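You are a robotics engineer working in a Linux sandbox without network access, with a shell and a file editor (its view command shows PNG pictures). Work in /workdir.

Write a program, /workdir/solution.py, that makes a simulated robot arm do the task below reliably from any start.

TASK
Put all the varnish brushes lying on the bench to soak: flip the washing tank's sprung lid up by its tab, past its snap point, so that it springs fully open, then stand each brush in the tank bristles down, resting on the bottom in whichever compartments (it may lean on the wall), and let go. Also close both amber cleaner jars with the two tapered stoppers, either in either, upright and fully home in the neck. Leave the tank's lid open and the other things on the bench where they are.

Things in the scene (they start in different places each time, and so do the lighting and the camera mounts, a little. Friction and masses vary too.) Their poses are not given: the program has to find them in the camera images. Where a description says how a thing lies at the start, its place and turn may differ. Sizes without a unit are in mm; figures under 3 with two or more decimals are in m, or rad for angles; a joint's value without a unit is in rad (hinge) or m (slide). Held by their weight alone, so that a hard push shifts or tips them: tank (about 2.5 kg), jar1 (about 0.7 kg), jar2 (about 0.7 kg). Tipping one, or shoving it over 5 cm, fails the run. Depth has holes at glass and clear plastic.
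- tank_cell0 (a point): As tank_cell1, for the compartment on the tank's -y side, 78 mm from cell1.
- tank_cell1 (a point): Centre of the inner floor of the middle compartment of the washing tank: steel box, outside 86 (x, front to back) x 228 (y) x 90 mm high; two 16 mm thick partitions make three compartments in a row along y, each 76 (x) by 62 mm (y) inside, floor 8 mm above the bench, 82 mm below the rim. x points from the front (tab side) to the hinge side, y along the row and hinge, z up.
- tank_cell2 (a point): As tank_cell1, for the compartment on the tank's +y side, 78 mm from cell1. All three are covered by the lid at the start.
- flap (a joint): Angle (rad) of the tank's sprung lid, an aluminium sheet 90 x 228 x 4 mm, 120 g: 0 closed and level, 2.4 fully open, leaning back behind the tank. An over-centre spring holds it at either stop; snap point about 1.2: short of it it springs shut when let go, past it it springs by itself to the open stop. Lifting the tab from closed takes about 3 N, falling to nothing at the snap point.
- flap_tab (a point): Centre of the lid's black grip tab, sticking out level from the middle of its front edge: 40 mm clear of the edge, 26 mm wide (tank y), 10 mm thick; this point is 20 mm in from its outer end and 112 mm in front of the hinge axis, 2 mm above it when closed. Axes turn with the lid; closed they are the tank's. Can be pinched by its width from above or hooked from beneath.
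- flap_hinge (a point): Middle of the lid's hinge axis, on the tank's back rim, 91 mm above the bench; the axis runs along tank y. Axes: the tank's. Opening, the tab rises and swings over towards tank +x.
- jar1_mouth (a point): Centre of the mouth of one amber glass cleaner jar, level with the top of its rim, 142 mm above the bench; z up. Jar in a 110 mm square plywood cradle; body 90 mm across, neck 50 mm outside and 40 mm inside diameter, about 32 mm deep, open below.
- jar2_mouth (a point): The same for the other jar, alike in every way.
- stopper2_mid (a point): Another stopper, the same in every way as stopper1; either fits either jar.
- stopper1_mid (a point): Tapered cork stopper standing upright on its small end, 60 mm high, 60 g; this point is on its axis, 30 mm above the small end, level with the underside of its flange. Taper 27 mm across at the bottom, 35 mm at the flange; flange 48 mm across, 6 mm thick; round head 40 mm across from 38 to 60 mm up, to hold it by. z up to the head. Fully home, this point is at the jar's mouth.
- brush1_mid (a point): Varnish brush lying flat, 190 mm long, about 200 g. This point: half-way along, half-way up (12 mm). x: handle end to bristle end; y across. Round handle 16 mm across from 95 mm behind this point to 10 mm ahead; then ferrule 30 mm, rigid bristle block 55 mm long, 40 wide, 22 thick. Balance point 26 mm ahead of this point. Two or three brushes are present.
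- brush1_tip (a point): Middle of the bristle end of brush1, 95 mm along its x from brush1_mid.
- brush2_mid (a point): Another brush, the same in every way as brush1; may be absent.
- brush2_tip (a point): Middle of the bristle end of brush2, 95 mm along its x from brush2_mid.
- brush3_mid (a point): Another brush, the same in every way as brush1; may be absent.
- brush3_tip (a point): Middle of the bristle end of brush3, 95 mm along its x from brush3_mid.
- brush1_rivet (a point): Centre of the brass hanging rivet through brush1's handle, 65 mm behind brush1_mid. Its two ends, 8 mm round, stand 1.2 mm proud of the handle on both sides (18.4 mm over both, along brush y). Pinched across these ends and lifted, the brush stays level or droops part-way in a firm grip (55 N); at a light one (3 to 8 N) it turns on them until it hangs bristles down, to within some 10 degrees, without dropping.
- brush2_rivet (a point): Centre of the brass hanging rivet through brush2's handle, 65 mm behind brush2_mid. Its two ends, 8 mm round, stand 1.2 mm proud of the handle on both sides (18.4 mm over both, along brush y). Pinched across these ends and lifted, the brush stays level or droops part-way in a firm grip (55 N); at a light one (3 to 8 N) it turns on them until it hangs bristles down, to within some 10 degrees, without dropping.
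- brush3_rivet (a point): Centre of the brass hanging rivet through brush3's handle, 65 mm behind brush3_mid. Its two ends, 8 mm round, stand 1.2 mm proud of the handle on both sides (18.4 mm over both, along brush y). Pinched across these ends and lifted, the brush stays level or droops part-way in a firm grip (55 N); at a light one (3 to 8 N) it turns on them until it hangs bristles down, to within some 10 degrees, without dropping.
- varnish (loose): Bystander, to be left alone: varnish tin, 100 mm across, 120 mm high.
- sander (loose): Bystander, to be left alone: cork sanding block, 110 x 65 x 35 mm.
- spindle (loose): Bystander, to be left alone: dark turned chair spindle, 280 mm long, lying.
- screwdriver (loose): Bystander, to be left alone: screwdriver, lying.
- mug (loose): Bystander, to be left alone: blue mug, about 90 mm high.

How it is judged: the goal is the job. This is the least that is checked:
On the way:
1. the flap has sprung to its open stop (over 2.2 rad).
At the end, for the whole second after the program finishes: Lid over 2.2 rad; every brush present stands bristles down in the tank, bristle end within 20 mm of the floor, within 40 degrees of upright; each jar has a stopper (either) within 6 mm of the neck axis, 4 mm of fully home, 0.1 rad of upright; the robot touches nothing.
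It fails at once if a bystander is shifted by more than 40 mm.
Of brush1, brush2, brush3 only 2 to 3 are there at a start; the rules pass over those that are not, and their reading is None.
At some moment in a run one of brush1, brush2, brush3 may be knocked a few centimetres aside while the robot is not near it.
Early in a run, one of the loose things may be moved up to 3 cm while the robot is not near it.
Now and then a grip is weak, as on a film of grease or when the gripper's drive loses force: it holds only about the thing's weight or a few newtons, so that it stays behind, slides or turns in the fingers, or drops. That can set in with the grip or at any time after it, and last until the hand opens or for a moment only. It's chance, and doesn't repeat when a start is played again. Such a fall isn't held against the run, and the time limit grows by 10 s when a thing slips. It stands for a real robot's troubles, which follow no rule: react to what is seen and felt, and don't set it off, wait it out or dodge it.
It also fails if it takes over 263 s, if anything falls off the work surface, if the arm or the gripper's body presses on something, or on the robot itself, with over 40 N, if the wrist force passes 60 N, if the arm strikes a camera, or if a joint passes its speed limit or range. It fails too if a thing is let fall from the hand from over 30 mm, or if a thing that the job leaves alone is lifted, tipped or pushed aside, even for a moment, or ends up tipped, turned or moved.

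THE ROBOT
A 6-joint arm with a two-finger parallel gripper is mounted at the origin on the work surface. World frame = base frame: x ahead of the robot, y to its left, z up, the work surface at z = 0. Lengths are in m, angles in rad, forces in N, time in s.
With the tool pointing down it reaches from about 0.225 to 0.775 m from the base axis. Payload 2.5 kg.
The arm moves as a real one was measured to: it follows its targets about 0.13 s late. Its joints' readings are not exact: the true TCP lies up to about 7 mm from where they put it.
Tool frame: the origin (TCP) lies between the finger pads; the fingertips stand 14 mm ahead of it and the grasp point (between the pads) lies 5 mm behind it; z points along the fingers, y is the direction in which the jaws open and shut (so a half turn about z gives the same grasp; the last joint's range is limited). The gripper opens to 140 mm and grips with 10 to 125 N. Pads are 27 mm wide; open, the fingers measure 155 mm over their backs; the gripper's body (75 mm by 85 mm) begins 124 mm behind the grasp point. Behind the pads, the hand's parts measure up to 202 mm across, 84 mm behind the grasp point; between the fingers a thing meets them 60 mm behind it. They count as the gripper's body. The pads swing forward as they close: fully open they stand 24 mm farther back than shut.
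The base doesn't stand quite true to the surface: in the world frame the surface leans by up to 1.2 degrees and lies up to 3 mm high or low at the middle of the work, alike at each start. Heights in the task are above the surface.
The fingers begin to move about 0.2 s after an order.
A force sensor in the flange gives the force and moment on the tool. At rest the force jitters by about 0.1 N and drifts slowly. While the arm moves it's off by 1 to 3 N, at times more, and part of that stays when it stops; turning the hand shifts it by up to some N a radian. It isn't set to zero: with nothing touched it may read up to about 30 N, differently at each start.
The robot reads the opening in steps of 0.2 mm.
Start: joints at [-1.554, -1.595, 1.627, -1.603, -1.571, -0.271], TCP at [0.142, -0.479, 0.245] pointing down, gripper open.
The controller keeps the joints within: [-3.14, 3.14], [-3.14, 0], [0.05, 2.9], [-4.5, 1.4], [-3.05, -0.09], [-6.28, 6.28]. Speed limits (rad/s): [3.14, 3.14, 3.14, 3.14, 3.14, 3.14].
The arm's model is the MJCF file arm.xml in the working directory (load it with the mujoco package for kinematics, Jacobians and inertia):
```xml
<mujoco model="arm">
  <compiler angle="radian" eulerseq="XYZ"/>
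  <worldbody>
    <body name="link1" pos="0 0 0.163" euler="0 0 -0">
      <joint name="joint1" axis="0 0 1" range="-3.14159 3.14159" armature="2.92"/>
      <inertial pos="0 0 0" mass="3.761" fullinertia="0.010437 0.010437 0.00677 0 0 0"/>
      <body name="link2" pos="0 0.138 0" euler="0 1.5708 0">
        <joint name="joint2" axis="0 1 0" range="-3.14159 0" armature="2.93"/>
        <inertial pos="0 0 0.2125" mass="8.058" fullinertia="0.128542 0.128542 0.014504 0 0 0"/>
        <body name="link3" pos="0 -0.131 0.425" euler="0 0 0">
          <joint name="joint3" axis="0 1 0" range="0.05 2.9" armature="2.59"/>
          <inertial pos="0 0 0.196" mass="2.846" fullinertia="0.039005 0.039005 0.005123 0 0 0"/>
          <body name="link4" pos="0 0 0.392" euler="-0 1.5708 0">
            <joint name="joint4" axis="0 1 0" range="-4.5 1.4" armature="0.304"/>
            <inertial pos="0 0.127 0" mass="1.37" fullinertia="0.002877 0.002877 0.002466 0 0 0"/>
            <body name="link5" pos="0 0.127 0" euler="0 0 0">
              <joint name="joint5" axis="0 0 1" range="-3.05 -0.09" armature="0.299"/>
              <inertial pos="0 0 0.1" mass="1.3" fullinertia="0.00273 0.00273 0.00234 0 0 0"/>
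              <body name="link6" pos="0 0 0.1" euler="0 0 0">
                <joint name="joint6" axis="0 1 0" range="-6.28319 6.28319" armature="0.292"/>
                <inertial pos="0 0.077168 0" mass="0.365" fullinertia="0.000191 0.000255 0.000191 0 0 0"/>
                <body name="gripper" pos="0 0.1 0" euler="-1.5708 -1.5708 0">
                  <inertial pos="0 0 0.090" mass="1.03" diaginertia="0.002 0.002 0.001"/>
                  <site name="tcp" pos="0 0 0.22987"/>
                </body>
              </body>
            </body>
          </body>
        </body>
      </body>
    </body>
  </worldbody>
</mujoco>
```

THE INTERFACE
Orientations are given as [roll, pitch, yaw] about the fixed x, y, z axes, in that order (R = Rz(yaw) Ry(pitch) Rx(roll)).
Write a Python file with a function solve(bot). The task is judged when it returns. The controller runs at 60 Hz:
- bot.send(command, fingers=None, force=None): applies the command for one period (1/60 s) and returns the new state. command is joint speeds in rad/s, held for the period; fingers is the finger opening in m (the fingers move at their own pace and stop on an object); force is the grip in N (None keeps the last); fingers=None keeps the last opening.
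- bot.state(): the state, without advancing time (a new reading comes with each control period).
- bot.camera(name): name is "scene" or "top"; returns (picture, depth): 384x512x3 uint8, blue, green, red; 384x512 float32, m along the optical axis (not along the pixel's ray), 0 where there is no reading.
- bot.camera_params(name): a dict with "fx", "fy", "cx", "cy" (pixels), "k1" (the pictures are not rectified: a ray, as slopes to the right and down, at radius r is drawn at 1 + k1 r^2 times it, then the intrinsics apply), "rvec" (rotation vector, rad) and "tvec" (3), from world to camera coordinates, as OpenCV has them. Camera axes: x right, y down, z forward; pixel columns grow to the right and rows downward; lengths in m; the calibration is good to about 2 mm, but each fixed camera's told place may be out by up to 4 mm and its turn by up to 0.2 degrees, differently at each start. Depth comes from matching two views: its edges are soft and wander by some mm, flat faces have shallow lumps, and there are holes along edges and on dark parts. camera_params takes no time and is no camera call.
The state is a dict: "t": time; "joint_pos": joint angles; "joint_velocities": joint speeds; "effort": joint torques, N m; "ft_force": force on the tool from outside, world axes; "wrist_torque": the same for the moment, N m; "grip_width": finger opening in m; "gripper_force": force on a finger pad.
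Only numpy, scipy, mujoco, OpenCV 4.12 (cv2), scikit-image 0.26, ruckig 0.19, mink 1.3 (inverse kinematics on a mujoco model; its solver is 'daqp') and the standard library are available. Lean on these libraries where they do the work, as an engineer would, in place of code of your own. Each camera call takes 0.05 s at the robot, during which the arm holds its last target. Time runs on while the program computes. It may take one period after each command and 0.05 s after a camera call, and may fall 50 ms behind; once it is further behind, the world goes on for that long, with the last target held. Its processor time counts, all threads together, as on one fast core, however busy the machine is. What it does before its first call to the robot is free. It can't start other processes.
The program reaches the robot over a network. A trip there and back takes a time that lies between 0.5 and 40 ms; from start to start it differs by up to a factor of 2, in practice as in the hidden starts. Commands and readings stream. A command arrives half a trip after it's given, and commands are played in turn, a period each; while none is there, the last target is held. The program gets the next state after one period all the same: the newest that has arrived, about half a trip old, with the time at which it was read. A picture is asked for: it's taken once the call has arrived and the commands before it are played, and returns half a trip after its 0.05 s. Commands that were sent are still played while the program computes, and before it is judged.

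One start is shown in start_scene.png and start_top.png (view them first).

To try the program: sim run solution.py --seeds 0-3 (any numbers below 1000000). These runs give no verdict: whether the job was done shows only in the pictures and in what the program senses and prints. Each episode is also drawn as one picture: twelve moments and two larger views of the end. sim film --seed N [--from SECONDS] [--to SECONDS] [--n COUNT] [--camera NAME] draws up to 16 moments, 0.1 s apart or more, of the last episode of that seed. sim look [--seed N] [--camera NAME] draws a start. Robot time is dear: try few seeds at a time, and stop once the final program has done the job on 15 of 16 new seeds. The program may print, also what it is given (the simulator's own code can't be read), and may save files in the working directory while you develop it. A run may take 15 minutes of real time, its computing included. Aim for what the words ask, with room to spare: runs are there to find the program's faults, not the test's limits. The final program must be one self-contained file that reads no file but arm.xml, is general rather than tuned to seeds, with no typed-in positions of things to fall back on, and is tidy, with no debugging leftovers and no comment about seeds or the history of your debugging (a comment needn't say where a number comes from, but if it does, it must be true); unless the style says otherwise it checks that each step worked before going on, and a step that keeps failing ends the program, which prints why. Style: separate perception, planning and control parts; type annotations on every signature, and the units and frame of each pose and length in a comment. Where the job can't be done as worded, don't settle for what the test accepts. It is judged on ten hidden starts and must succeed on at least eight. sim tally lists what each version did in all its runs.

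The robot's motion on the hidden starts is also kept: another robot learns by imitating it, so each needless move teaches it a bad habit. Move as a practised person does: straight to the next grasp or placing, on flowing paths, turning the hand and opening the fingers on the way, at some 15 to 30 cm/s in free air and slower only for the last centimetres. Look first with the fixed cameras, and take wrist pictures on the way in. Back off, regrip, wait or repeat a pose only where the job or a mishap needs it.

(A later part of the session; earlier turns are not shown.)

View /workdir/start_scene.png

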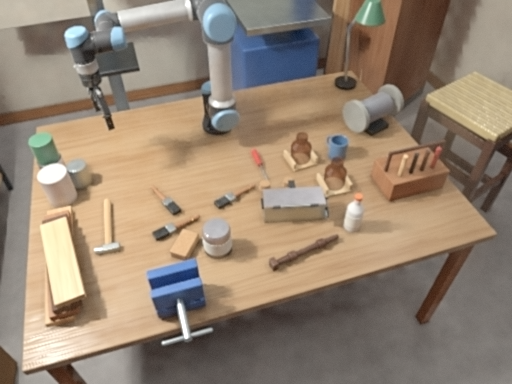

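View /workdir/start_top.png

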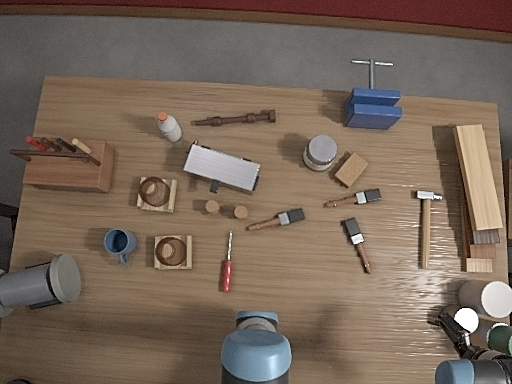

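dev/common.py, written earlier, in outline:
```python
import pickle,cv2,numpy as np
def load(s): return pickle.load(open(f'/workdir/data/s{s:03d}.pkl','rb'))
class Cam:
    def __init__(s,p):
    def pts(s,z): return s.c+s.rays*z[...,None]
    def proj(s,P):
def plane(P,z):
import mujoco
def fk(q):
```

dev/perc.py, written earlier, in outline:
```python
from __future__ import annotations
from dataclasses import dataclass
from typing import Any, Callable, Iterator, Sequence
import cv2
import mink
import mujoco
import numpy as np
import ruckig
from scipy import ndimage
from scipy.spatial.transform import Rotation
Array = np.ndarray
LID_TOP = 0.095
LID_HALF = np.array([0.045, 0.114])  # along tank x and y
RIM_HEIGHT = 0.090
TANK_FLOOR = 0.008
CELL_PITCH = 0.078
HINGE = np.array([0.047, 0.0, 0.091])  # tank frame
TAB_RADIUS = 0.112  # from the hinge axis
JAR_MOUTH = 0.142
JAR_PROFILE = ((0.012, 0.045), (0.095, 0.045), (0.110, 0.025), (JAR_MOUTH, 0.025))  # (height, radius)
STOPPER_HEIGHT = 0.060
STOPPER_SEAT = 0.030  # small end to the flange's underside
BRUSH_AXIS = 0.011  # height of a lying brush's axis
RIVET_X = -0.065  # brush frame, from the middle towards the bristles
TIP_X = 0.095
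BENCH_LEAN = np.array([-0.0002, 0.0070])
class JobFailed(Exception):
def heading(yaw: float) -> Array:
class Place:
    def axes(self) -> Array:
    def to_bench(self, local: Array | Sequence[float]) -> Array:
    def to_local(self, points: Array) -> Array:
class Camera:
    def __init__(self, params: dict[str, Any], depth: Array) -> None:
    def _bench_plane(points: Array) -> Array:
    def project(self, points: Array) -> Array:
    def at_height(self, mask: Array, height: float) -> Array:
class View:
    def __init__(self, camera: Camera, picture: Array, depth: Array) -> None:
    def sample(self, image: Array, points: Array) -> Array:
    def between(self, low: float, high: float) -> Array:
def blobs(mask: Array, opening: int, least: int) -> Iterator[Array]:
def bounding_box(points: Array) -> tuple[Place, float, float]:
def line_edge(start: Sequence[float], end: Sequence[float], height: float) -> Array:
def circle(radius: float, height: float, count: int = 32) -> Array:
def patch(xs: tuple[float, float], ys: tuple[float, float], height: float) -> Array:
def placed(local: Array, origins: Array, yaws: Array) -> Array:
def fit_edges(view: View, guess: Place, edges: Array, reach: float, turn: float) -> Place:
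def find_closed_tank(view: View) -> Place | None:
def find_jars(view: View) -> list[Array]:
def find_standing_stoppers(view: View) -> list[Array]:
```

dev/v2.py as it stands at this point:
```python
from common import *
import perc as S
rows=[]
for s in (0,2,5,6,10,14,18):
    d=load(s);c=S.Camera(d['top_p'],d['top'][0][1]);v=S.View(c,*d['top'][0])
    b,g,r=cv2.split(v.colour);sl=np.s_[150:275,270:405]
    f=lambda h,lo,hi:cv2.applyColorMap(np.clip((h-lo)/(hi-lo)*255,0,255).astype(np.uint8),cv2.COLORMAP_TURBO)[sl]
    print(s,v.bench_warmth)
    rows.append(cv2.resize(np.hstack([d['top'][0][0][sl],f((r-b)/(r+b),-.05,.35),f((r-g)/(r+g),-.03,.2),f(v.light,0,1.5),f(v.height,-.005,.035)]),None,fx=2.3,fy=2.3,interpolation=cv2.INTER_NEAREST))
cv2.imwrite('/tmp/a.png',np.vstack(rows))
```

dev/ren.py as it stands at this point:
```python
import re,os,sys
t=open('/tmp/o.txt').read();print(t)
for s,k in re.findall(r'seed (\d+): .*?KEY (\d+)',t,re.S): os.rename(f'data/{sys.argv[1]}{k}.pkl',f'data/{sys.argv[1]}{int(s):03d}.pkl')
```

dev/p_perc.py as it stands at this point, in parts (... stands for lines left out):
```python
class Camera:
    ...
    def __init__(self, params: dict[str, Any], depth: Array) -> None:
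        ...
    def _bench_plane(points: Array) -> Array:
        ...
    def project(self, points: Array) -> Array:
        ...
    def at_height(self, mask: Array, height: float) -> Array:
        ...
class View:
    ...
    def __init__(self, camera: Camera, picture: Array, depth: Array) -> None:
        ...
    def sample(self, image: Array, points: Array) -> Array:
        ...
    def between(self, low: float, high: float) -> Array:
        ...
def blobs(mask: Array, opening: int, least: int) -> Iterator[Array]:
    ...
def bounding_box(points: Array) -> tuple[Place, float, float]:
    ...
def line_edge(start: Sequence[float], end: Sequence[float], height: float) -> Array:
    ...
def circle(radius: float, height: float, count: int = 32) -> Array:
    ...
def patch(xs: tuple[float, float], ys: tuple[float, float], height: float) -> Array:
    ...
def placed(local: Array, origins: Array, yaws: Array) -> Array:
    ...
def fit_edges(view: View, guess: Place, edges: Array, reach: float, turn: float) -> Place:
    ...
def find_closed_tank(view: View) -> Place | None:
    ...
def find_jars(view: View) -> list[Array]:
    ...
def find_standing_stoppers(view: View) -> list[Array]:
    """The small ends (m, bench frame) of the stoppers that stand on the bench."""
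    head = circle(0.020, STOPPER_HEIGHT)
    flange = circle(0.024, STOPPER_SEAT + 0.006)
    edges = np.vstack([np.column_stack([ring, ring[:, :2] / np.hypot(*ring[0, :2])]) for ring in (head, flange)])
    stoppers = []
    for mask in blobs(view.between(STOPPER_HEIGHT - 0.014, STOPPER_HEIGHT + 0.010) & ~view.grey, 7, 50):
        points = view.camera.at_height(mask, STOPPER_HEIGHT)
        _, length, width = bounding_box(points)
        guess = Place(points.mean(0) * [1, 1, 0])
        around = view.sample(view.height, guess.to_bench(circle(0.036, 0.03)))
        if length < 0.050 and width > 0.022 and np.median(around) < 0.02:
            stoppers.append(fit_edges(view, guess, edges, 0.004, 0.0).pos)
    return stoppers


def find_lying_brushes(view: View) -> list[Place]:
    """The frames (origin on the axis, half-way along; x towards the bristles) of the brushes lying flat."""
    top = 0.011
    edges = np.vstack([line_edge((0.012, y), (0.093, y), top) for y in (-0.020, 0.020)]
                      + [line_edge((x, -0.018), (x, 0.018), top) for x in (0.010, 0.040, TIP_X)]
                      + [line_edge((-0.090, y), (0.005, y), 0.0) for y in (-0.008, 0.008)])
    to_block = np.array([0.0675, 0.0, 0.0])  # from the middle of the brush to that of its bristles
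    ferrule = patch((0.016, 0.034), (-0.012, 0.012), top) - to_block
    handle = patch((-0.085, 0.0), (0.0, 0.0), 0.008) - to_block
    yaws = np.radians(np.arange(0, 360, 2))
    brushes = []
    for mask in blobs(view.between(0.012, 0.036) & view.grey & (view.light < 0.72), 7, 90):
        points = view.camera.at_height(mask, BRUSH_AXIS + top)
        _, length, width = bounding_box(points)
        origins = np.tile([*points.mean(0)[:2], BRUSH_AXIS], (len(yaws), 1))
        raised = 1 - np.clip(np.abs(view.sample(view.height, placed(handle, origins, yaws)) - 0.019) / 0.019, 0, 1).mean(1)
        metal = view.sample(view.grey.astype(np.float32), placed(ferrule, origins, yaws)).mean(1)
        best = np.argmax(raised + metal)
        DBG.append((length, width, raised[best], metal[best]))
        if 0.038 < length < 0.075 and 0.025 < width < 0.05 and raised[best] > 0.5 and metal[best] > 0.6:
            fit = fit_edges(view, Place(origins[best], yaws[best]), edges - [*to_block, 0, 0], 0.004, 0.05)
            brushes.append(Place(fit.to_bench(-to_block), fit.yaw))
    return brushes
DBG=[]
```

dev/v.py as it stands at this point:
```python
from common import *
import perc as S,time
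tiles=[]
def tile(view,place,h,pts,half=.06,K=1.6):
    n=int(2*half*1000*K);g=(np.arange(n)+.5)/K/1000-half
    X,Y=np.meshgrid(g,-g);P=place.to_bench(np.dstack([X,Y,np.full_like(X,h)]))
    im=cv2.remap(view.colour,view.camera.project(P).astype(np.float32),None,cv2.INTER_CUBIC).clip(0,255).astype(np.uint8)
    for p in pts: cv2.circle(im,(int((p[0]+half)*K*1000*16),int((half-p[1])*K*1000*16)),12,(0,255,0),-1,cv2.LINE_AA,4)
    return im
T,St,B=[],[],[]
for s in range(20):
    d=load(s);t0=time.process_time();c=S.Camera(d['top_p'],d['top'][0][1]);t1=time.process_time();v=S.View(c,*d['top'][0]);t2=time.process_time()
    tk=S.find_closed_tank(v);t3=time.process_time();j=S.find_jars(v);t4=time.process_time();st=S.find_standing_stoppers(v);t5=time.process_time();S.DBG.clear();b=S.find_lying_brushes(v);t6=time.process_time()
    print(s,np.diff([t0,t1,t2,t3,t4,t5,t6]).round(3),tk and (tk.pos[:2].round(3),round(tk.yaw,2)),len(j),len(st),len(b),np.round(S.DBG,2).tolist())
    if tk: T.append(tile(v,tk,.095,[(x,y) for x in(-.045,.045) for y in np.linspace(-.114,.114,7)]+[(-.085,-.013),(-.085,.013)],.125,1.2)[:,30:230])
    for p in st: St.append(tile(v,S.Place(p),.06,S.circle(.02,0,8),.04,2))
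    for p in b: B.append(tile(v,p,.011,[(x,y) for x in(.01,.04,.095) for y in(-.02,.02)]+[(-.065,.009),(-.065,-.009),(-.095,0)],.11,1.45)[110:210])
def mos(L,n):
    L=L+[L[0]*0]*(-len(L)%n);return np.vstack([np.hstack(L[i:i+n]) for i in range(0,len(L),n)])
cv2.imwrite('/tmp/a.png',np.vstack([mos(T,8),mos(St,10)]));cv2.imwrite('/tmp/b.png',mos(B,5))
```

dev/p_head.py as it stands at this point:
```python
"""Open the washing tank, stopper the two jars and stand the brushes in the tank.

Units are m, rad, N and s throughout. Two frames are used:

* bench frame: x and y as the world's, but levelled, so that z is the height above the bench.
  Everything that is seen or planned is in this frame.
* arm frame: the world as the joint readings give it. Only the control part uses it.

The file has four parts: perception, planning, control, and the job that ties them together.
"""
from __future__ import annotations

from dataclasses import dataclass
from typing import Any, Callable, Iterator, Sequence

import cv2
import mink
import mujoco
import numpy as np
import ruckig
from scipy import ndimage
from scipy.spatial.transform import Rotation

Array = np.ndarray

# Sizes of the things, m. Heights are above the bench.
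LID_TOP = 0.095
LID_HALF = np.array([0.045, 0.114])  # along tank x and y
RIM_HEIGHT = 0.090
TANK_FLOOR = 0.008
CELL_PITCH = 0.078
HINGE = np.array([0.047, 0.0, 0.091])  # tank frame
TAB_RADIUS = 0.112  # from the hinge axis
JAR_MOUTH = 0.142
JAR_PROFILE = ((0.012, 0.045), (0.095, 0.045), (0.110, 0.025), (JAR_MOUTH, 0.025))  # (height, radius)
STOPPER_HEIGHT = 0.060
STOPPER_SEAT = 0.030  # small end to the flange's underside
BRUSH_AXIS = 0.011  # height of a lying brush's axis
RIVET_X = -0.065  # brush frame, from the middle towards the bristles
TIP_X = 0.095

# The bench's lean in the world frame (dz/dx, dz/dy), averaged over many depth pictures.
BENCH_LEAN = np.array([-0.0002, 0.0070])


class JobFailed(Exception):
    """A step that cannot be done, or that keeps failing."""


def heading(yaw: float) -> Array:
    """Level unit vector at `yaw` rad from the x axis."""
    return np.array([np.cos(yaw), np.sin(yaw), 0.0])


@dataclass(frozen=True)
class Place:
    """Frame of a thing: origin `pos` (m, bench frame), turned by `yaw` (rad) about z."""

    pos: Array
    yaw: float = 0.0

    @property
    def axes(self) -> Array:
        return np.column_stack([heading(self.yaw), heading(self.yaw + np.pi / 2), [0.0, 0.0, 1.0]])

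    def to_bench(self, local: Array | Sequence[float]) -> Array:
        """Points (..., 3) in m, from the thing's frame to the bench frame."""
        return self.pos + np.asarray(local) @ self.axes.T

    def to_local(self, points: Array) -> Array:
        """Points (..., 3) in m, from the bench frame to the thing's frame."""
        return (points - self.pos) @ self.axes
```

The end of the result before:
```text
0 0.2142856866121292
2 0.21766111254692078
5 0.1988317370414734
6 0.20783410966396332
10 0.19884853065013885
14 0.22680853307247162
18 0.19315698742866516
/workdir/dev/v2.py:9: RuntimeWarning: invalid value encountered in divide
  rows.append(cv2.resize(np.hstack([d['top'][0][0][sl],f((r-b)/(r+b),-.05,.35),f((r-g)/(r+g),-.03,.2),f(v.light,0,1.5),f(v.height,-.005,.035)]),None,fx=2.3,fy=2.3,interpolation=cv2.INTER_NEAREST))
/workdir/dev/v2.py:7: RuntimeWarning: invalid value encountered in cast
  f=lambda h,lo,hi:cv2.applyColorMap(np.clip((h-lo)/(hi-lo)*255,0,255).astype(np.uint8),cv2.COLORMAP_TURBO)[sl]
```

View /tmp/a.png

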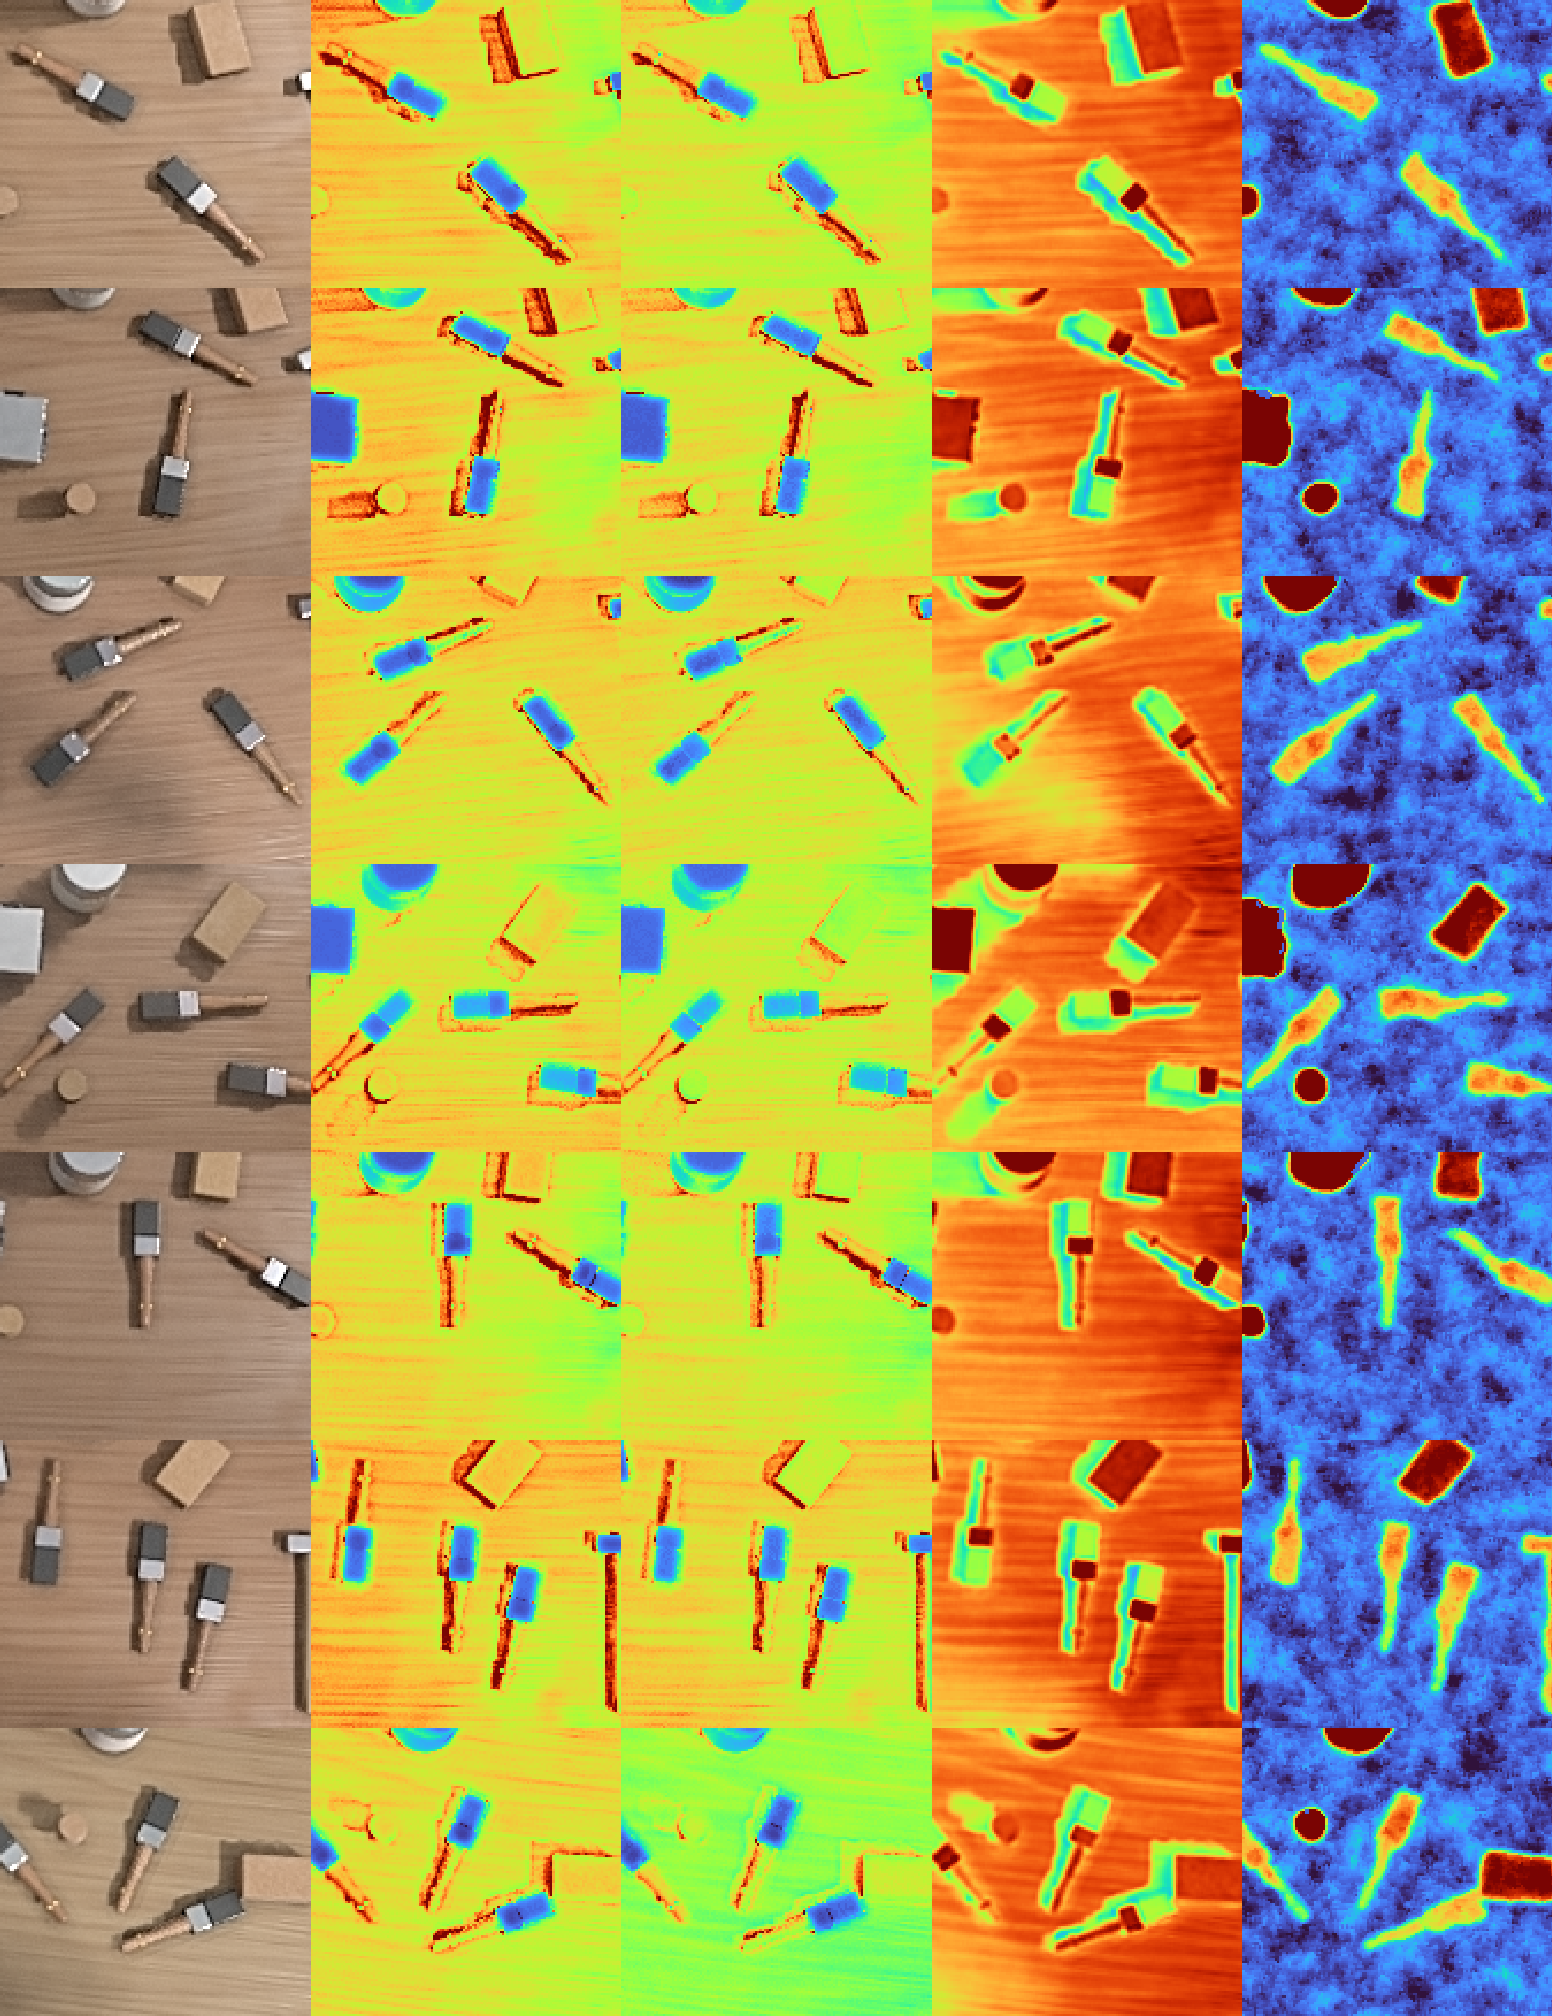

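```bash
cd /workdir; python - <<'E'
s=open('dev/p_perc.py').read()
a=s.index('def find_lying_brushes')
s=s[:a]+'''def find_lying_brushes(view: View) -> list[Place]:
    """The frames (origin on the axis, half-way along; x towards the bristles) of the brushes lying flat."""
    top = 0.011
    to_block = np.array([0.0525, 0.0, 0.0])  # from the middle of the brush to that of its grey part
    ferrule = patch((0.016, 0.034), (-0.012, 0.012), top) - to_block
    bristles = patch((0.048, 0.088), (-0.012, 0.012), top) - to_block
    handle = patch((-0.085, 0.0), (-0.006, 0.006), 0.008) - to_block
    yaws = np.radians(np.r_[-12:13, 168:193])
    low = cv2.dilate(view.between(0.012, 0.036).astype(np.uint8), np.ones((5, 5))).astype(bool)
    brushes = []
    for mask in blobs(low & (view.height < 0.036) & view.grey, 5, 130):
        points = view.camera.at_height(mask, BRUSH_AXIS + 0.007)
        spread, directions = np.linalg.eigh(np.cov(points[:, :2].T))
        width, length = np.sqrt(12 * spread)
        along = np.arctan2(directions[1, 1], directions[0, 1])
        origins = np.tile([*points.mean(0)[:2], BRUSH_AXIS], (len(yaws), 1))
        ridge = np.minimum(view.sample(view.height, placed(handle, origins, along + yaws)), 0.022).mean(1)
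        shine = (view.sample(view.light, placed(ferrule, origins, along + yaws)).mean(1)
                 / view.sample(view.light, placed(bristles, origins, along + yaws)).mean(1))
        best = np.argmax(ridge * (shine > 1))
        DBG.append((length*1000, width*1000, ridge[best]*1000, shine[best], (np.degrees(yaws[best])+90)%180-90))
        if 0.07 < length < 0.10 and 0.028 < width < 0.05 and ridge[best] > 0.010 and shine[best] > 1.25:
            turn = (yaws[best] + np.pi / 2) % np.pi - np.pi / 2
            block = Place(origins[best], along + yaws[best] - 0.4 * turn)
            brushes.append(Place(block.to_bench(-to_block), block.yaw))
    return brushes
DBG=[]
'''
s=s.replace("np.median(around) < 0.02","np.percentile(around, 70) < 0.02 and view.valid[cv2.dilate(mask.astype(np.uint8), np.ones((15, 15))) > 0].mean() > 0.7 and np.hypot(*guess.pos[:2]) < 0.8")
open('dev/p_perc.py','w').write(s)
E
cat dev/p_head.py dev/p_perc.py > dev/perc.py; sed -i 's/np.round(S.DBG,2)/np.round(S.DBG,1)/; s/np.diff(\[t0,t1,t2,t3,t4,t5,t6\]).round(3),tk and (tk.pos\[:2\].round(3),round(tk.yaw,2)),//' dev/v.py; python dev/v.py
```

View /tmp/b.png

```text
0 2 2 2 [[85.8, 30.4, 3.8, 1.1, -12.0], [79.8, 36.6, 16.0, 1.9, -1.0], [81.8, 38.8, 13.3, 2.1, -4.0], [61.5, 45.2, 9.0, 1.0, 0.0]]
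1 2 2 2 [[81.5, 26.7, 8.6, 1.0, 6.0], [76.0, 36.1, 14.0, 2.0, 3.0], [77.9, 36.6, 15.1, 1.9, -1.0], [72.5, 37.2, 0.5, 1.0, -2.0]]
2 2 2 2 [[84.4, 35.9, 14.0, 2.1, -2.0], [83.9, 28.1, 4.1, 1.0, -10.0], [80.3, 39.3, 15.2, 2.1, 5.0], [64.8, 37.0, 8.5, 1.3, 3.0]]
3 2 2 3 [[78.8, 35.2, 14.9, 1.8, 0.0], [85.6, 28.5, 1.1, 1.2, -12.0], [79.5, 35.6, 14.7, 2.1, -1.0], [65.9, 37.2, 3.6, 1.5, 12.0], [81.9, 37.0, 14.3, 1.7, -1.0]]
4 2 2 3 [[78.2, 32.4, 15.5, 2.0, 0.0], [80.0, 35.4, 14.2, 2.0, -2.0], [84.4, 27.9, 4.7, 1.1, 12.0], [81.5, 38.7, 16.1, 1.9, 1.0]]
5 2 2 3 [[80.4, 27.9, -0.4, 1.0, -3.0], [80.6, 39.7, 14.3, 1.9, 1.0], [83.4, 34.4, 14.6, 2.0, -4.0], [79.9, 37.7, 15.4, 2.1, 3.0]]
6 2 2 3 [[82.9, 28.1, 2.4, 1.1, 6.0], [80.5, 36.9, 16.3, 2.1, -2.0], [78.7, 33.4, 16.6, 2.0, 0.0], [79.0, 36.1, 13.4, 1.9, 0.0], [64.9, 36.8, 2.0, 1.5, 12.0]]
7 2 2 2 [[76.1, 35.7, 13.2, 1.9, -1.0], [79.5, 37.3, 13.7, 2.1, -5.0], [84.6, 26.7, 1.2, 1.2, -2.0]]
8 2 2 2 [[82.8, 31.3, 9.6, 0.5, -12.0], [82.3, 39.6, 14.6, 2.2, -1.0], [82.7, 35.3, 11.0, 2.3, 0.0]]
9 2 2 3 [[84.3, 28.0, 0.7, 1.1, 4.0], [80.5, 35.1, 16.5, 1.9, 1.0], [79.2, 34.0, 15.8, 2.0, -1.0], [78.0, 38.3, 15.1, 2.0, -2.0], [61.0, 43.0, 7.4, 1.5, -12.0]]
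10 2 2 2 [[77.5, 40.5, 15.7, 2.0, 1.0], [85.5, 31.0, 3.0, 1.2, 12.0], [84.3, 38.8, 13.8, 1.9, 0.0], [57.3, 47.7, 9.9, 1.4, 12.0]]
11 2 2 3 [[77.3, 36.8, 14.3, 2.1, -2.0], [81.1, 28.1, 3.8, 1.0, -12.0], [77.2, 36.7, 14.9, 2.1, 1.0], [62.0, 41.3, 5.9, 1.7, -10.0], [80.0, 33.8, 14.0, 2.3, 0.0]]
12 2 2 2 [[79.4, 28.0, 7.3, 1.0, 0.0], [79.5, 36.3, 13.9, 2.1, 2.0], [76.9, 33.9, 15.4, 2.1, 2.0]]
13 2 2 3 [[81.6, 28.5, 4.9, 1.0, -10.0], [77.7, 35.4, 13.9, 2.0, 1.0], [79.3, 37.7, 13.5, 2.0, 3.0], [77.6, 34.2, 13.6, 2.0, 1.0], [62.4, 49.7, 5.5, 1.0, -12.0]]
14 2 2 3 [[81.7, 37.1, 14.3, 2.0, 3.0], [79.1, 37.1, 13.9, 2.1, 0.0], [82.1, 29.2, 0.1, 1.0, -10.0], [78.8, 38.8, 14.2, 2.1, 0.0]]
15 2 2 3 [[81.4, 26.0, -1.1, 1.0, -12.0], [76.9, 36.5, 14.8, 1.8, -1.0], [76.5, 32.7, 15.8, 1.8, -2.0], [74.7, 34.1, 13.9, 1.9, -1.0], [62.0, 35.8, 3.3, 1.2, -12.0]]
16 2 2 3 [[83.4, 27.6, 2.8, 1.0, 12.0], [81.0, 35.6, 14.4, 2.0, -3.0], [81.0, 35.9, 13.6, 2.0, -2.0], [61.2, 34.4, 7.9, 1.4, -2.0], [80.8, 37.8, 16.0, 1.8, 3.0]]
17 2 2 2 [[82.3, 37.9, 12.2, 1.8, -1.0], [86.4, 31.1, 1.2, 1.2, 7.0], [79.1, 38.6, 14.4, 1.8, -1.0], [60.8, 44.7, 1.6, 1.4, -12.0]]
18 2 2 3 [[84.1, 27.9, 0.2, 1.0, -7.0], [76.4, 38.2, 14.5, 1.9, -1.0], [83.3, 35.6, 13.2, 2.0, -1.0], [76.6, 38.6, 15.7, 1.9, 0.0]]
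19 2 2 3 [[82.7, 28.7, 2.0, 1.1, 12.0], [79.3, 32.9, 15.3, 2.1, 1.0], [81.8, 34.9, 13.7, 2.4, 1.0], [78.2, 35.0, 12.2, 2.2, -2.0], [55.8, 51.6, 3.5, 1.2, 5.0]]
```

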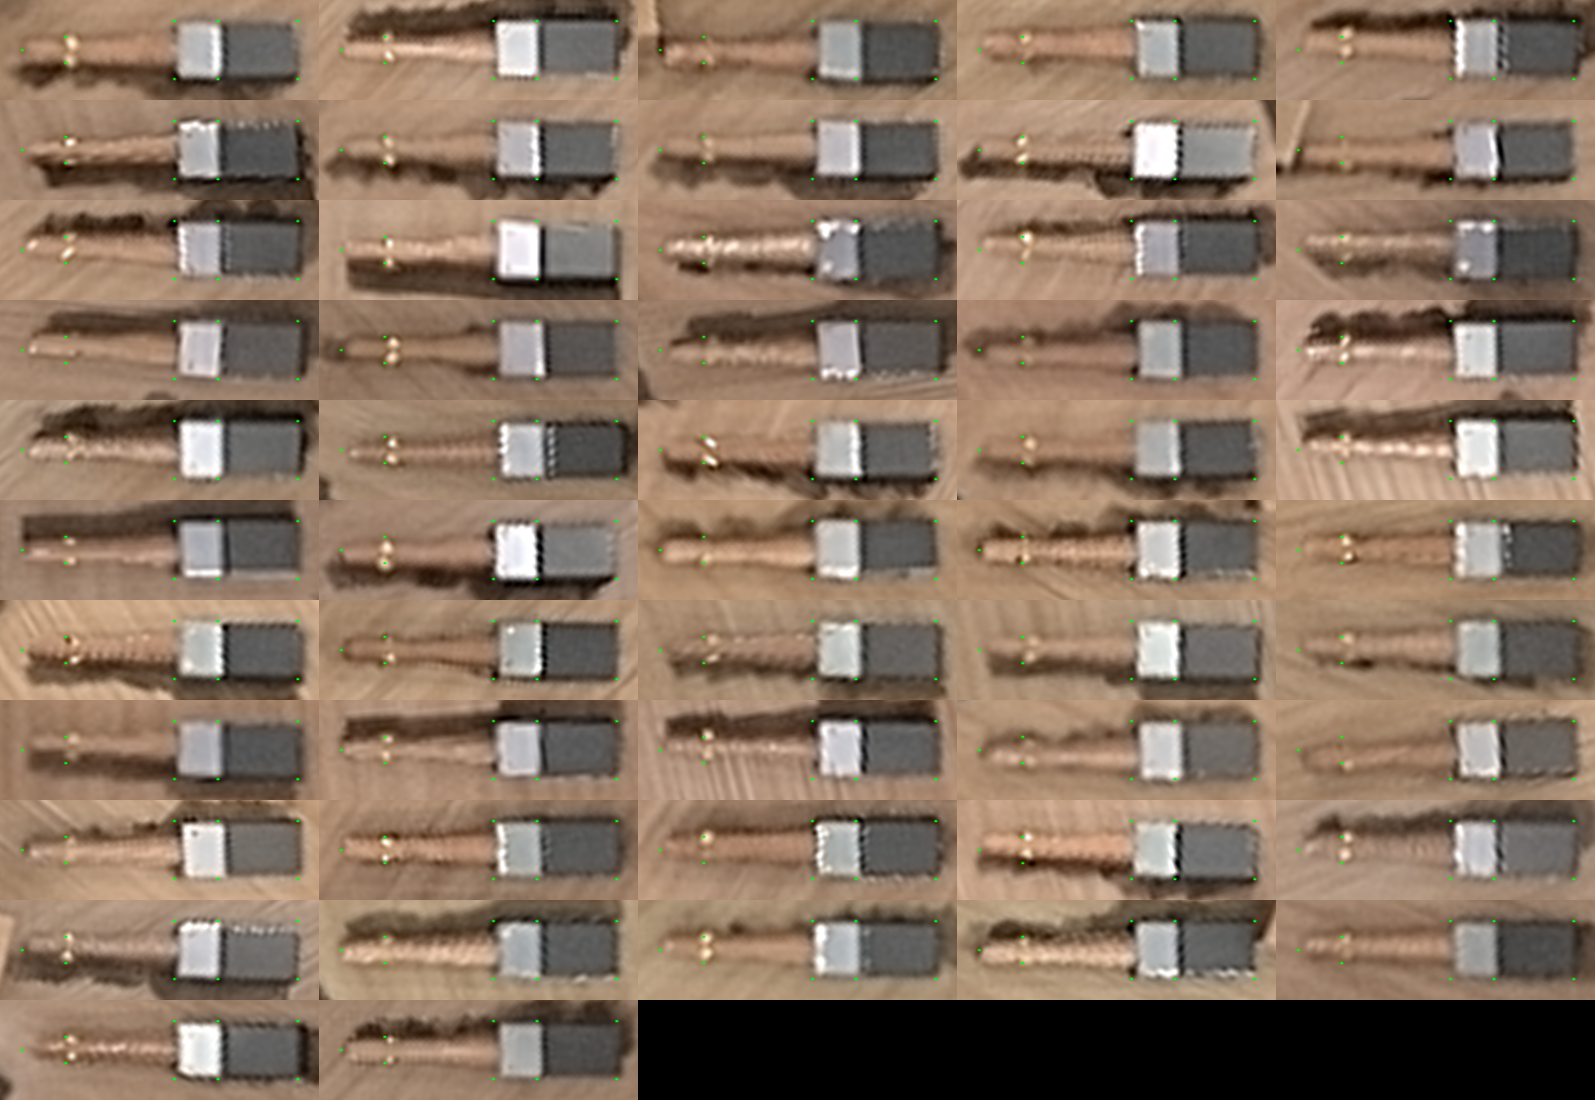

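```bash
cd /workdir; sed -i 's/to_block = np.array(\[0.0525/to_block = np.array([0.051/' dev/p_perc.py; cat dev/p_head.py dev/p_perc.py > dev/perc.py
cat > dev/v2.py <<'E'
from common import *
import perc as S
np.set_printoptions(suppress=True,linewidth=200)
for s in range(20):
    d=load(s);V=[S.View(S.Camera(d[n+'_p'],d[n][0][1]),*d[n][0]) for n in('top','scene')]
    tk=[S.find_closed_tank(v) for v in V]
    J=[S.find_jars(v) for v in V];B=[]
    for v in V: S.DBG.clear();B.append(S.find_lying_brushes(v))
    near=lambda p,L:min([(q-p)[:2]*1000 for q in L] or [np.array([99,99])],key=np.linalg.norm).round(0).tolist()
    rv=lambda b:b.to_bench([-.065,0,0])
    print(s,'J',[near(p,J[1]) for p in J[0]],'B',[near(rv(p),[rv(b) for b in B[1]]) for p in B[0]],len(B[1]),np.round([x for x in S.DBG if x[2]>8],1).tolist())
E
python dev/v2.py
cat > dev/p_ctrl.py <<'E'

# ======================================================================================
# Control: follows paths, works the fingers, feels forces
# ======================================================================================

PERIOD = 1 / 60
ACCELERATION = 0.9  # along a path, m/s^2
JERK = 8.0  # m/s^3
JOINT_SPEED = 2.4  # rad/s
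SENSOR_TO_TCP = 0.33  # the wrist moment is taken about a point this far behind the TCP, m

# Measured once for this robot, by touching the bench and by setting a stopper down in view of the camera.
JOINT_OFFSETS = np.zeros(6)  # true angle less reading, rad
BENCH_ORIGIN = np.array([0.0, 0.0, -0.0005])  # the bench frame's origin in the world frame, m


class Arm:
    """The arm and gripper. Takes and gives hand poses in the bench frame."""

    def __init__(self, bot: Any, model: mujoco.MjModel) -> None:
        self._bot = bot
        self._target = mink.Configuration(model)
        self._measured = mink.Configuration(model)
        self._task = mink.FrameTask("tcp", "site", position_cost=1.0, orientation_cost=0.3)
        self._limits = [mink.ConfigurationLimit(model, min_distance_from_limits=0.02),
                        mink.VelocityLimit(model, {model.joint(k).name: JOINT_SPEED for k in range(model.njnt)})]
        self._level = Rotation.from_rotvec([BENCH_LEAN[1], -BENCH_LEAN[0], 0]).as_matrix()  # bench to world
        self.state = bot.state()
        self._target.update(self.state["joint_pos"] + JOINT_OFFSETS)
        self._measured.update(self._target.q)
        axes = self._level.T @ self._measured.data.site_xmat[0].reshape(3, 3)
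        self.pose = hand_pose(self.tcp, np.arctan2(axes[1, 0], axes[0, 0]))  # the last one ordered
        self.speed = 0.0  # along the last path, m/s
        self.opening = float(self.state["grip_width"])  # the last one ordered, m
        self._grip = 10.0  # N
        self._wrenches = deque([self._wrench()], maxlen=12)
        self._zero = self._wrenches[0]

    @property
    def tcp(self) -> Array:
        """Where the TCP is now; m, bench frame."""
        return (self._measured.data.site_xpos[0] - BENCH_ORIGIN) @ self._level

    @property
    def width(self) -> float:
        """The gap between the pads now, m."""
        return float(self.state["grip_width"])

    def skeleton(self) -> Array:
        """Shoulder, elbow and wrist joints, flange and TCP, in order: (9, 3); m, bench frame."""
        data = self._measured.data
        elbow_outside = data.xpos[3] + data.xmat[3].reshape(3, 3) @ [0, 0.131, 0]
        joints = np.vstack([data.xpos[2], elbow_outside, data.xpos[3:], data.site_xpos[0]])
        return (joints - BENCH_ORIGIN) @ self._level

    def _wrench(self) -> Array:
        return np.concatenate([self.state["ft_force"], self.state["wrist_torque"]])

    def tare(self) -> None:
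        """Count forces from their mean over the last fifth of a second."""
        self._zero = np.mean(self._wrenches, axis=0)

    def wrench(self, periods: int = 2) -> Array:
        """Force (N) and moment (N m) on the hand since `tare`, world axes, as a mean over `periods`."""
        return np.mean(list(self._wrenches)[-periods:], axis=0) - self._zero

    def fingers(self, opening: float, grip: float | None = None) -> None:
        """Order an `opening` (m) and a `grip` (N); they go out with the next step."""
        self.opening = opening
        self._grip = self._grip if grip is None else grip

    def step(self, pose: Array) -> None:
        """Order hand pose `pose` for one control period."""
        axes = mink.SO3.from_matrix(self._level @ hand_axes(pose))
        self._task.set_target(mink.SE3.from_rotation_and_translation(axes, BENCH_ORIGIN + self._level @ pose[:3]))
        speeds = mink.solve_ik(self._target, [self._task], PERIOD, "daqp", damping=1e-6, limits=self._limits)
        self._target.integrate_inplace(speeds, PERIOD)
        self.pose = pose
        self.state = self._bot.send(speeds, self.opening, self._grip)
        self._measured.update(self.state["joint_pos"] + JOINT_OFFSETS)
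        self._wrenches.append(self._wrench())

    def wait(self, seconds: float, until: Callable[[], bool] = lambda: False) -> bool:
        """Hold still for `seconds`, or less if `until` comes true; tell whether it did."""
        self.speed = 0.0
        for _ in range(round(seconds / PERIOD)):
            self.step(self.pose)
            if until():
                return True
        return False

    def follow(self, waypoints: Sequence[Waypoint], until: Callable[[], bool] = lambda: False,
               end_speed: float = 0.0) -> bool:
        """Go through `waypoints`, ending at `end_speed` (m/s), or brake once `until` is true; tell whether it was."""
        path = Path(self.pose, waypoints)
        planner, goal, now = ruckig.Ruckig(1, PERIOD), ruckig.InputParameter(1), ruckig.OutputParameter(1)
        goal.current_velocity, goal.max_acceleration, goal.max_jerk = [self.speed], [ACCELERATION], [JERK]
        goal.target_position = [path.length + (1.0 if end_speed else 0.0)]
        stopped, result = False, ruckig.Result.Working
        while result == ruckig.Result.Working and goal.current_position[0] < path.length:
            goal.max_velocity = [path.speed_limit(goal.current_position[0])]
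            result = planner.update(goal, now)
            now.pass_to_input(goal)
            self.step(path.pose_at(now.new_position[0]))
            if not stopped and until():
                stopped, goal.control_interface = True, ruckig.ControlInterface.Velocity
        self.speed = now.new_velocity[0] if end_speed and not stopped else 0.0
        return stopped

    def feel_down(self, floor: float, speed: float, force: float) -> bool:
        """Lower the TCP at `speed` (m/s) to height `floor` (m) or until it meets `force` (N); tell whether it did."""
        self.speed = 0.0
        while self.pose[2] > floor:
            self.step(shifted(self.pose, [0, 0, -speed * PERIOD]))
            if self.wrench()[2] > force:
                self.step(shifted(self.pose, [0, 0, self.tcp[2] - self.pose[2]]))
                return True
        return False
E
cat > dev/p_path.py <<'E'

# ======================================================================================
# Planning: places in, hand poses and paths out
#
# A hand pose is (x, y, z, yaw, tilt): the TCP in m in the bench frame; the heading of the
# hand's x axis, which is square to the way the jaws open; and the turn about the jaws' axis
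# from pointing straight down, positive when the fingers point along the heading. Both in rad.
# ======================================================================================

FREE_SPEED = 0.28  # m/s
TURN_LEVER = 0.17  # m of path that a rad of turning counts for


def hand_pose(tcp: Array | Sequence[float], yaw: float, tilt: float = 0.0) -> Array:
    """Hand pose from the TCP (m, bench frame) and two angles (rad)."""
    return np.array([*tcp, yaw, tilt])


def hand_axes(pose: Array) -> Array:
    """The tool frame's axes, as columns, in the bench frame."""
    return Rotation.from_euler("xyz", [np.pi, -pose[4], pose[3]]).as_matrix()


def shifted(pose: Array, offset: Array | Sequence[float]) -> Array:
    """`pose` moved by `offset` (m, bench frame)."""
    return pose + [*offset, 0.0, 0.0]


@dataclass(frozen=True)
class Waypoint:
    """A hand pose, the `speed` (m/s) on the way to it, and how far from it (m) its corner is rounded."""

    pose: Array
    speed: float = FREE_SPEED
    blend: float = 0.05


class Path:
    """Straight runs between waypoints with rounded corners, and the speed allowed along them."""

    def __init__(self, start: Array, waypoints: Sequence[Waypoint]) -> None:
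        metric = np.array([1, 1, 1, TURN_LEVER, 2 * TURN_LEVER])
        corners = np.array([start] + [w.pose for w in waypoints])
        runs = np.diff(corners, axis=0)
        lengths = np.maximum(np.linalg.norm(runs * metric, axis=1), 1e-9)
        t = np.linspace(0, 1, 13)[1:, None]
        poses, speeds = [start[None]], [[waypoints[0].speed]]
        for k, waypoint in enumerate(waypoints):
            corner, last = waypoint.pose, k == len(waypoints) - 1
            left = np.linalg.norm((corner - poses[-1][-1]) * metric)
            before = 0.0 if last else min(waypoint.blend, left)
            enter = corner - runs[k] * before / lengths[k]
            poses.append(poses[-1][-1] + t * (enter - poses[-1][-1]))
            speeds.append(np.full(len(t), waypoint.speed))
            if not last:
                share = max(0.5, 1 - waypoints[k + 1].blend / lengths[k + 1]) if k + 2 < len(waypoints) else 1.0
                leave = corner + runs[k + 1] * min(waypoint.blend / lengths[k + 1], share)
                poses.append((1 - t) ** 2 * enter + 2 * t * (1 - t) * corner + t ** 2 * leave)
                speeds.append(np.linspace(waypoint.speed, waypoints[k + 1].speed, len(t)))
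        self._poses, limits = np.vstack(poses), np.concatenate(speeds)
        keep = np.r_[True, np.linalg.norm(np.diff(self._poses, axis=0) * metric, axis=1) > 1e-7]
        self._poses, limits = self._poses[keep], limits[keep]
        steps = np.diff(self._poses, axis=0) * metric
        gaps = np.linalg.norm(steps, axis=1)
        self._marks = np.r_[0.0, np.cumsum(gaps)]
        self.length = float(self._marks[-1])
        bends = np.linalg.norm(np.diff(steps / gaps[:, None], axis=0), axis=1) * 2 / (gaps[1:] + gaps[:-1])
        limits[1:-1] = np.minimum(limits[1:-1], np.sqrt(1.2 / (bends + 1e-9)))
        for k in reversed(range(len(gaps))):
            limits[k] = min(limits[k], np.sqrt(limits[k + 1] ** 2 + 1.0 * gaps[k]))
        self._limits = limits

    def pose_at(self, distance: float) -> Array:
        """The hand pose `distance` m along the path."""
        return np.array([np.interp(distance, self._marks, column) for column in self._poses.T])

    def speed_limit(self, distance: float) -> float:
        """The speed (m/s) to aim for `distance` m along the path, looking a little ahead."""
        here = np.interp(distance, self._marks, self._limits)
        return float(max(min(here, np.interp(distance + 0.08 * here, self._marks, self._limits)), 0.005))
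E
sed -i 's/^from dataclasses/from collections import deque\nfrom dataclasses/' dev/p_head.py
cat > dev/cal_job.py <<'E'

import pickle
def solve(bot):
    arm=Arm(bot,mujoco.MjModel.from_xml_path('arm.xml'))
    pic=bot.camera('top');cam=Camera(bot.camera_params('top'),pic[1]);v=View(cam,*pic)
    obs=v.points[v.valid&(v.height>.008)&(v.height<.23)]
    obs=np.vstack([obs]+[j+circle(.05,.14) for j in find_jars(v)]);obs=obs[np.hypot(obs[:,0],obs[:,1])>.2]
    def free(p,r,R):
        g=np.array([[p[0]+a,p[1]+b] for a in np.arange(-.1,.1,.01) for b in np.arange(-.1,.1,.01)])
        g=g[(np.hypot(*g.T)<.72)&(np.hypot(*g.T)>.3)]
        d=np.linalg.norm(g[:,None]-obs[None,::3,:2],axis=2)-np.where(obs[::3,2]>.05,R,r)
        g=g[d.min(1)>0]
        return g[np.argmin(np.linalg.norm(g-p,axis=1))] if len(g) else None
    def go(p,z,yaw,h=.22):
        arm.follow([Waypoint(hand_pose([*arm.pose[:2],max(h,arm.pose[2]+.01)],arm.pose[3])),Waypoint(hand_pose([*p[:2],h],yaw)),Waypoint(hand_pose([*p[:2],z],yaw))])
    out=dict(touch=[],place=[])
    tag=int(abs(bot.camera_params('top')['tvec'][0])*1e8)
    if TOUCH:
        arm.fingers(.018)
        for p in([.3,-.35],[.6,-.35],[.5,-.15],[.7,-.1],[.3,0],[.5,.1],[.6,.35],[.3,.35]):
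            p=free(np.array(p),.04,.085)
            if p is None: continue
            go(p,.024,0);arm.wait(.4);arm.tare();ok=arm.feel_down(.003,.004,2.5)
            out['touch'].append((arm.state['joint_pos'],ok));print(arm.tcp.round(4),ok)
    else:
        st=find_standing_stoppers(v);p=min(st,key=lambda s:s[0]);obs=obs[np.linalg.norm(obs[:,:2]-p[:2],axis=1)>.04]
        for t in([.5,-.25],[.45,0.05],[.42,.3],[.62,.3]):
            t=free(np.array(t),.075,.1)
            if t is None: continue
            arm.fingers(.07);go(p,.058,0);arm.fingers(0,15);arm.wait(.6)
            go(t,.0595,0,.26);arm.wait(.3);arm.fingers(.07);arm.wait(.5)
            arm.follow([Waypoint(hand_pose([*t,.058],np.pi/2))]);arm.fingers(0,10);arm.wait(.6);q=arm.state['joint_pos'];arm.fingers(.07);arm.wait(.5)
            go([t[0]-.1,t[1]-.3] if t[1]>-.1 else [.3,-.45],.24,0,.25);arm.wait(.2)
            v2=View(cam,*bot.camera('top'));st=find_standing_stoppers(v2)
            p=min(st,key=lambda s:np.linalg.norm(s[:2]-t));print(t.round(3),((p[:2]-t)*1000).round(1))
            out['place'].append((q,p))
            if np.linalg.norm(p[:2]-t)>.02: break
    pickle.dump(out,open(f'/workdir/data/c{tag:08d}.pkl','wb'));print('KEY %08d'%tag)
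E
(cat dev/p_head.py dev/p_perc.py dev/p_path.py dev/p_ctrl.py dev/cal_job.py; echo TOUCH=True) > dev/cal.py;  sim run dev/cal.py --seeds 2 >/tmp/o.txt; python dev/ren.py c
```

```text
0 J [[-7.0, 3.0], [-3.0, 3.0]] B [[31.0, -17.0], [311.0, 275.0]] 1 [[75.4, 42.9, 13.1, 1.5, -12.0]]
1 J [[-6.0, 3.0], [-6.0, 2.0]] B [[-1.0, -5.0], [-6.0, -5.0]] 2 [[86.1, 43.8, 11.2, 1.6, 9.0], [82.1, 43.5, 11.5, 1.5, -3.0], [91.1, 36.4, 11.6, 1.1, 12.0]]
2 J [[-4.0, -1.0], [-6.0, 3.0]] B [[-5.0, 2.0], [45.0, -90.0]] 1 [[76.0, 35.6, 13.8, 1.7, 5.0]]
3 J [[-2.0, -4.0], [-4.0, -0.0]] B [[99, 99], [99, 99], [99, 99]] 0 [[81.1, 32.9, 8.5, 1.1, 0.0]]
4 J [[-8.0, 1.0], [-8.0, 1.0]] B [[99, 99], [99, 99], [99, 99]] 0 []
5 J [[-3.0, 3.0], [-5.0, 3.0]] B [[99, 99], [99, 99], [99, 99]] 0 [[85.1, 35.6, 8.9, 1.8, 5.0], [69.1, 39.2, 12.4, 1.6, -6.0]]
6 J [[3.0, -4.0], [3.0, -3.0]] B [[2.0, -3.0], [2.0, -5.0], [137.0, 122.0]] 2 [[82.6, 33.4, 13.1, 1.7, -4.0], [72.2, 36.9, 13.0, 1.8, 6.0]]
7 J [[7.0, 2.0], [7.0, 4.0]] B [[9.0, -2.0], [10.0, -2.0]] 2 [[80.1, 32.7, 14.0, 1.6, -3.0], [79.1, 33.6, 14.4, 1.6, 0.0]]
8 J [[-3.0, 8.0], [-1.0, 6.0]] B [[99, 99], [99, 99]] 0 [[77.9, 36.4, 9.0, 1.7, 7.0]]
9 J [[-6.0, -1.0], [-6.0, -1.0]] B [[2.0, -2.0], [3.0, -209.0], [322.0, 107.0]] 1 [[69.7, 36.1, 18.3, 1.8, -7.0], [72.7, 35.4, 10.5, 1.7, 2.0]]
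10 J [[99, 99], [99, 99]] B [[99, 99], [99, 99]] 0 [[81.9, 28.0, 10.9, 1.1, 12.0], [75.2, 21.2, 18.7, 1.0, -12.0]]
11 J [[-7.0, 2.0], [-5.0, -1.0]] B [[-82.0, -95.0], [-3.0, -1.0], [60.0, -54.0]] 1 [[77.4, 34.5, 13.2, 1.8, -4.0]]
12 J [[-5.0, 9.0], [-7.0, 9.0]] B [[0.0, 2.0], [19.0, -312.0]] 1 [[83.7, 45.6, 16.4, 1.4, 4.0]]
13 J [[-5.0, 4.0], [-6.0, 3.0]] B [[99, 99], [99, 99], [99, 99]] 0 []
14 J [[99, 99], [99, 99]] B [[99, 99], [99, 99], [99, 99]] 0 []
15 J [[1.0, 1.0], [-0.0, 2.0]] B [[1.0, -2.0], [4.0, -7.0], [-3.0, -5.0]] 3 [[77.6, 37.8, 11.0, 1.8, -3.0], [81.5, 43.2, 13.1, 1.6, -4.0], [73.0, 38.9, 13.5, 1.6, -4.0]]
16 J [[1.0, 7.0], [6.0, 6.0]] B [[-7.0, -88.0], [4.0, 5.0], [8.0, -2.0]] 2 [[80.2, 35.0, 12.0, 1.7, 6.0], [75.1, 38.7, 14.9, 1.7, -1.0]]
17 J [[-0.0, 1.0], [-2.0, -0.0]] B [[99, 99], [99, 99]] 0 [[81.7, 31.3, 13.6, 1.2, 12.0]]
18 J [[5.0, 3.0], [3.0, 6.0]] B [[5.0, 2.0], [35.0, -101.0], [71.0, 28.0]] 1 [[76.4, 33.9, 15.9, 1.5, -3.0], [82.6, 34.0, 11.1, 0.8, -12.0], [69.5, 20.1, 9.6, 1.3, 12.0]]
19 J [[-5.0, 2.0], [-6.0, 2.0]] B [[-4.0, -4.0], [81.0, 220.0], [242.0, -34.0]] 1 [[76.0, 33.6, 15.7, 1.7, 1.0]]
seed 2: ran (40.38 s, 0.82 s of it while the program computed)
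  peaks (forces smoothed over 0.04 s; joint_speed as a share of its limit): {'wrist_N': 12.19, 'joint_speed': 0.28}
  printed:
    [ 0.3    -0.3501  0.0157] True
    [ 0.55   -0.3501  0.0169] True
    [ 0.5    -0.1801  0.0159] True
    [ 0.67   -0.06    0.0169] True
    [0.3    0.01   0.0146] True
    [0.61   0.29   0.0167] True
    [0.26   0.3801 0.0153] True
    KEY 06860517
seed 2 drawn, picture: /workdir/pics/film_29_2.png
1 run
```

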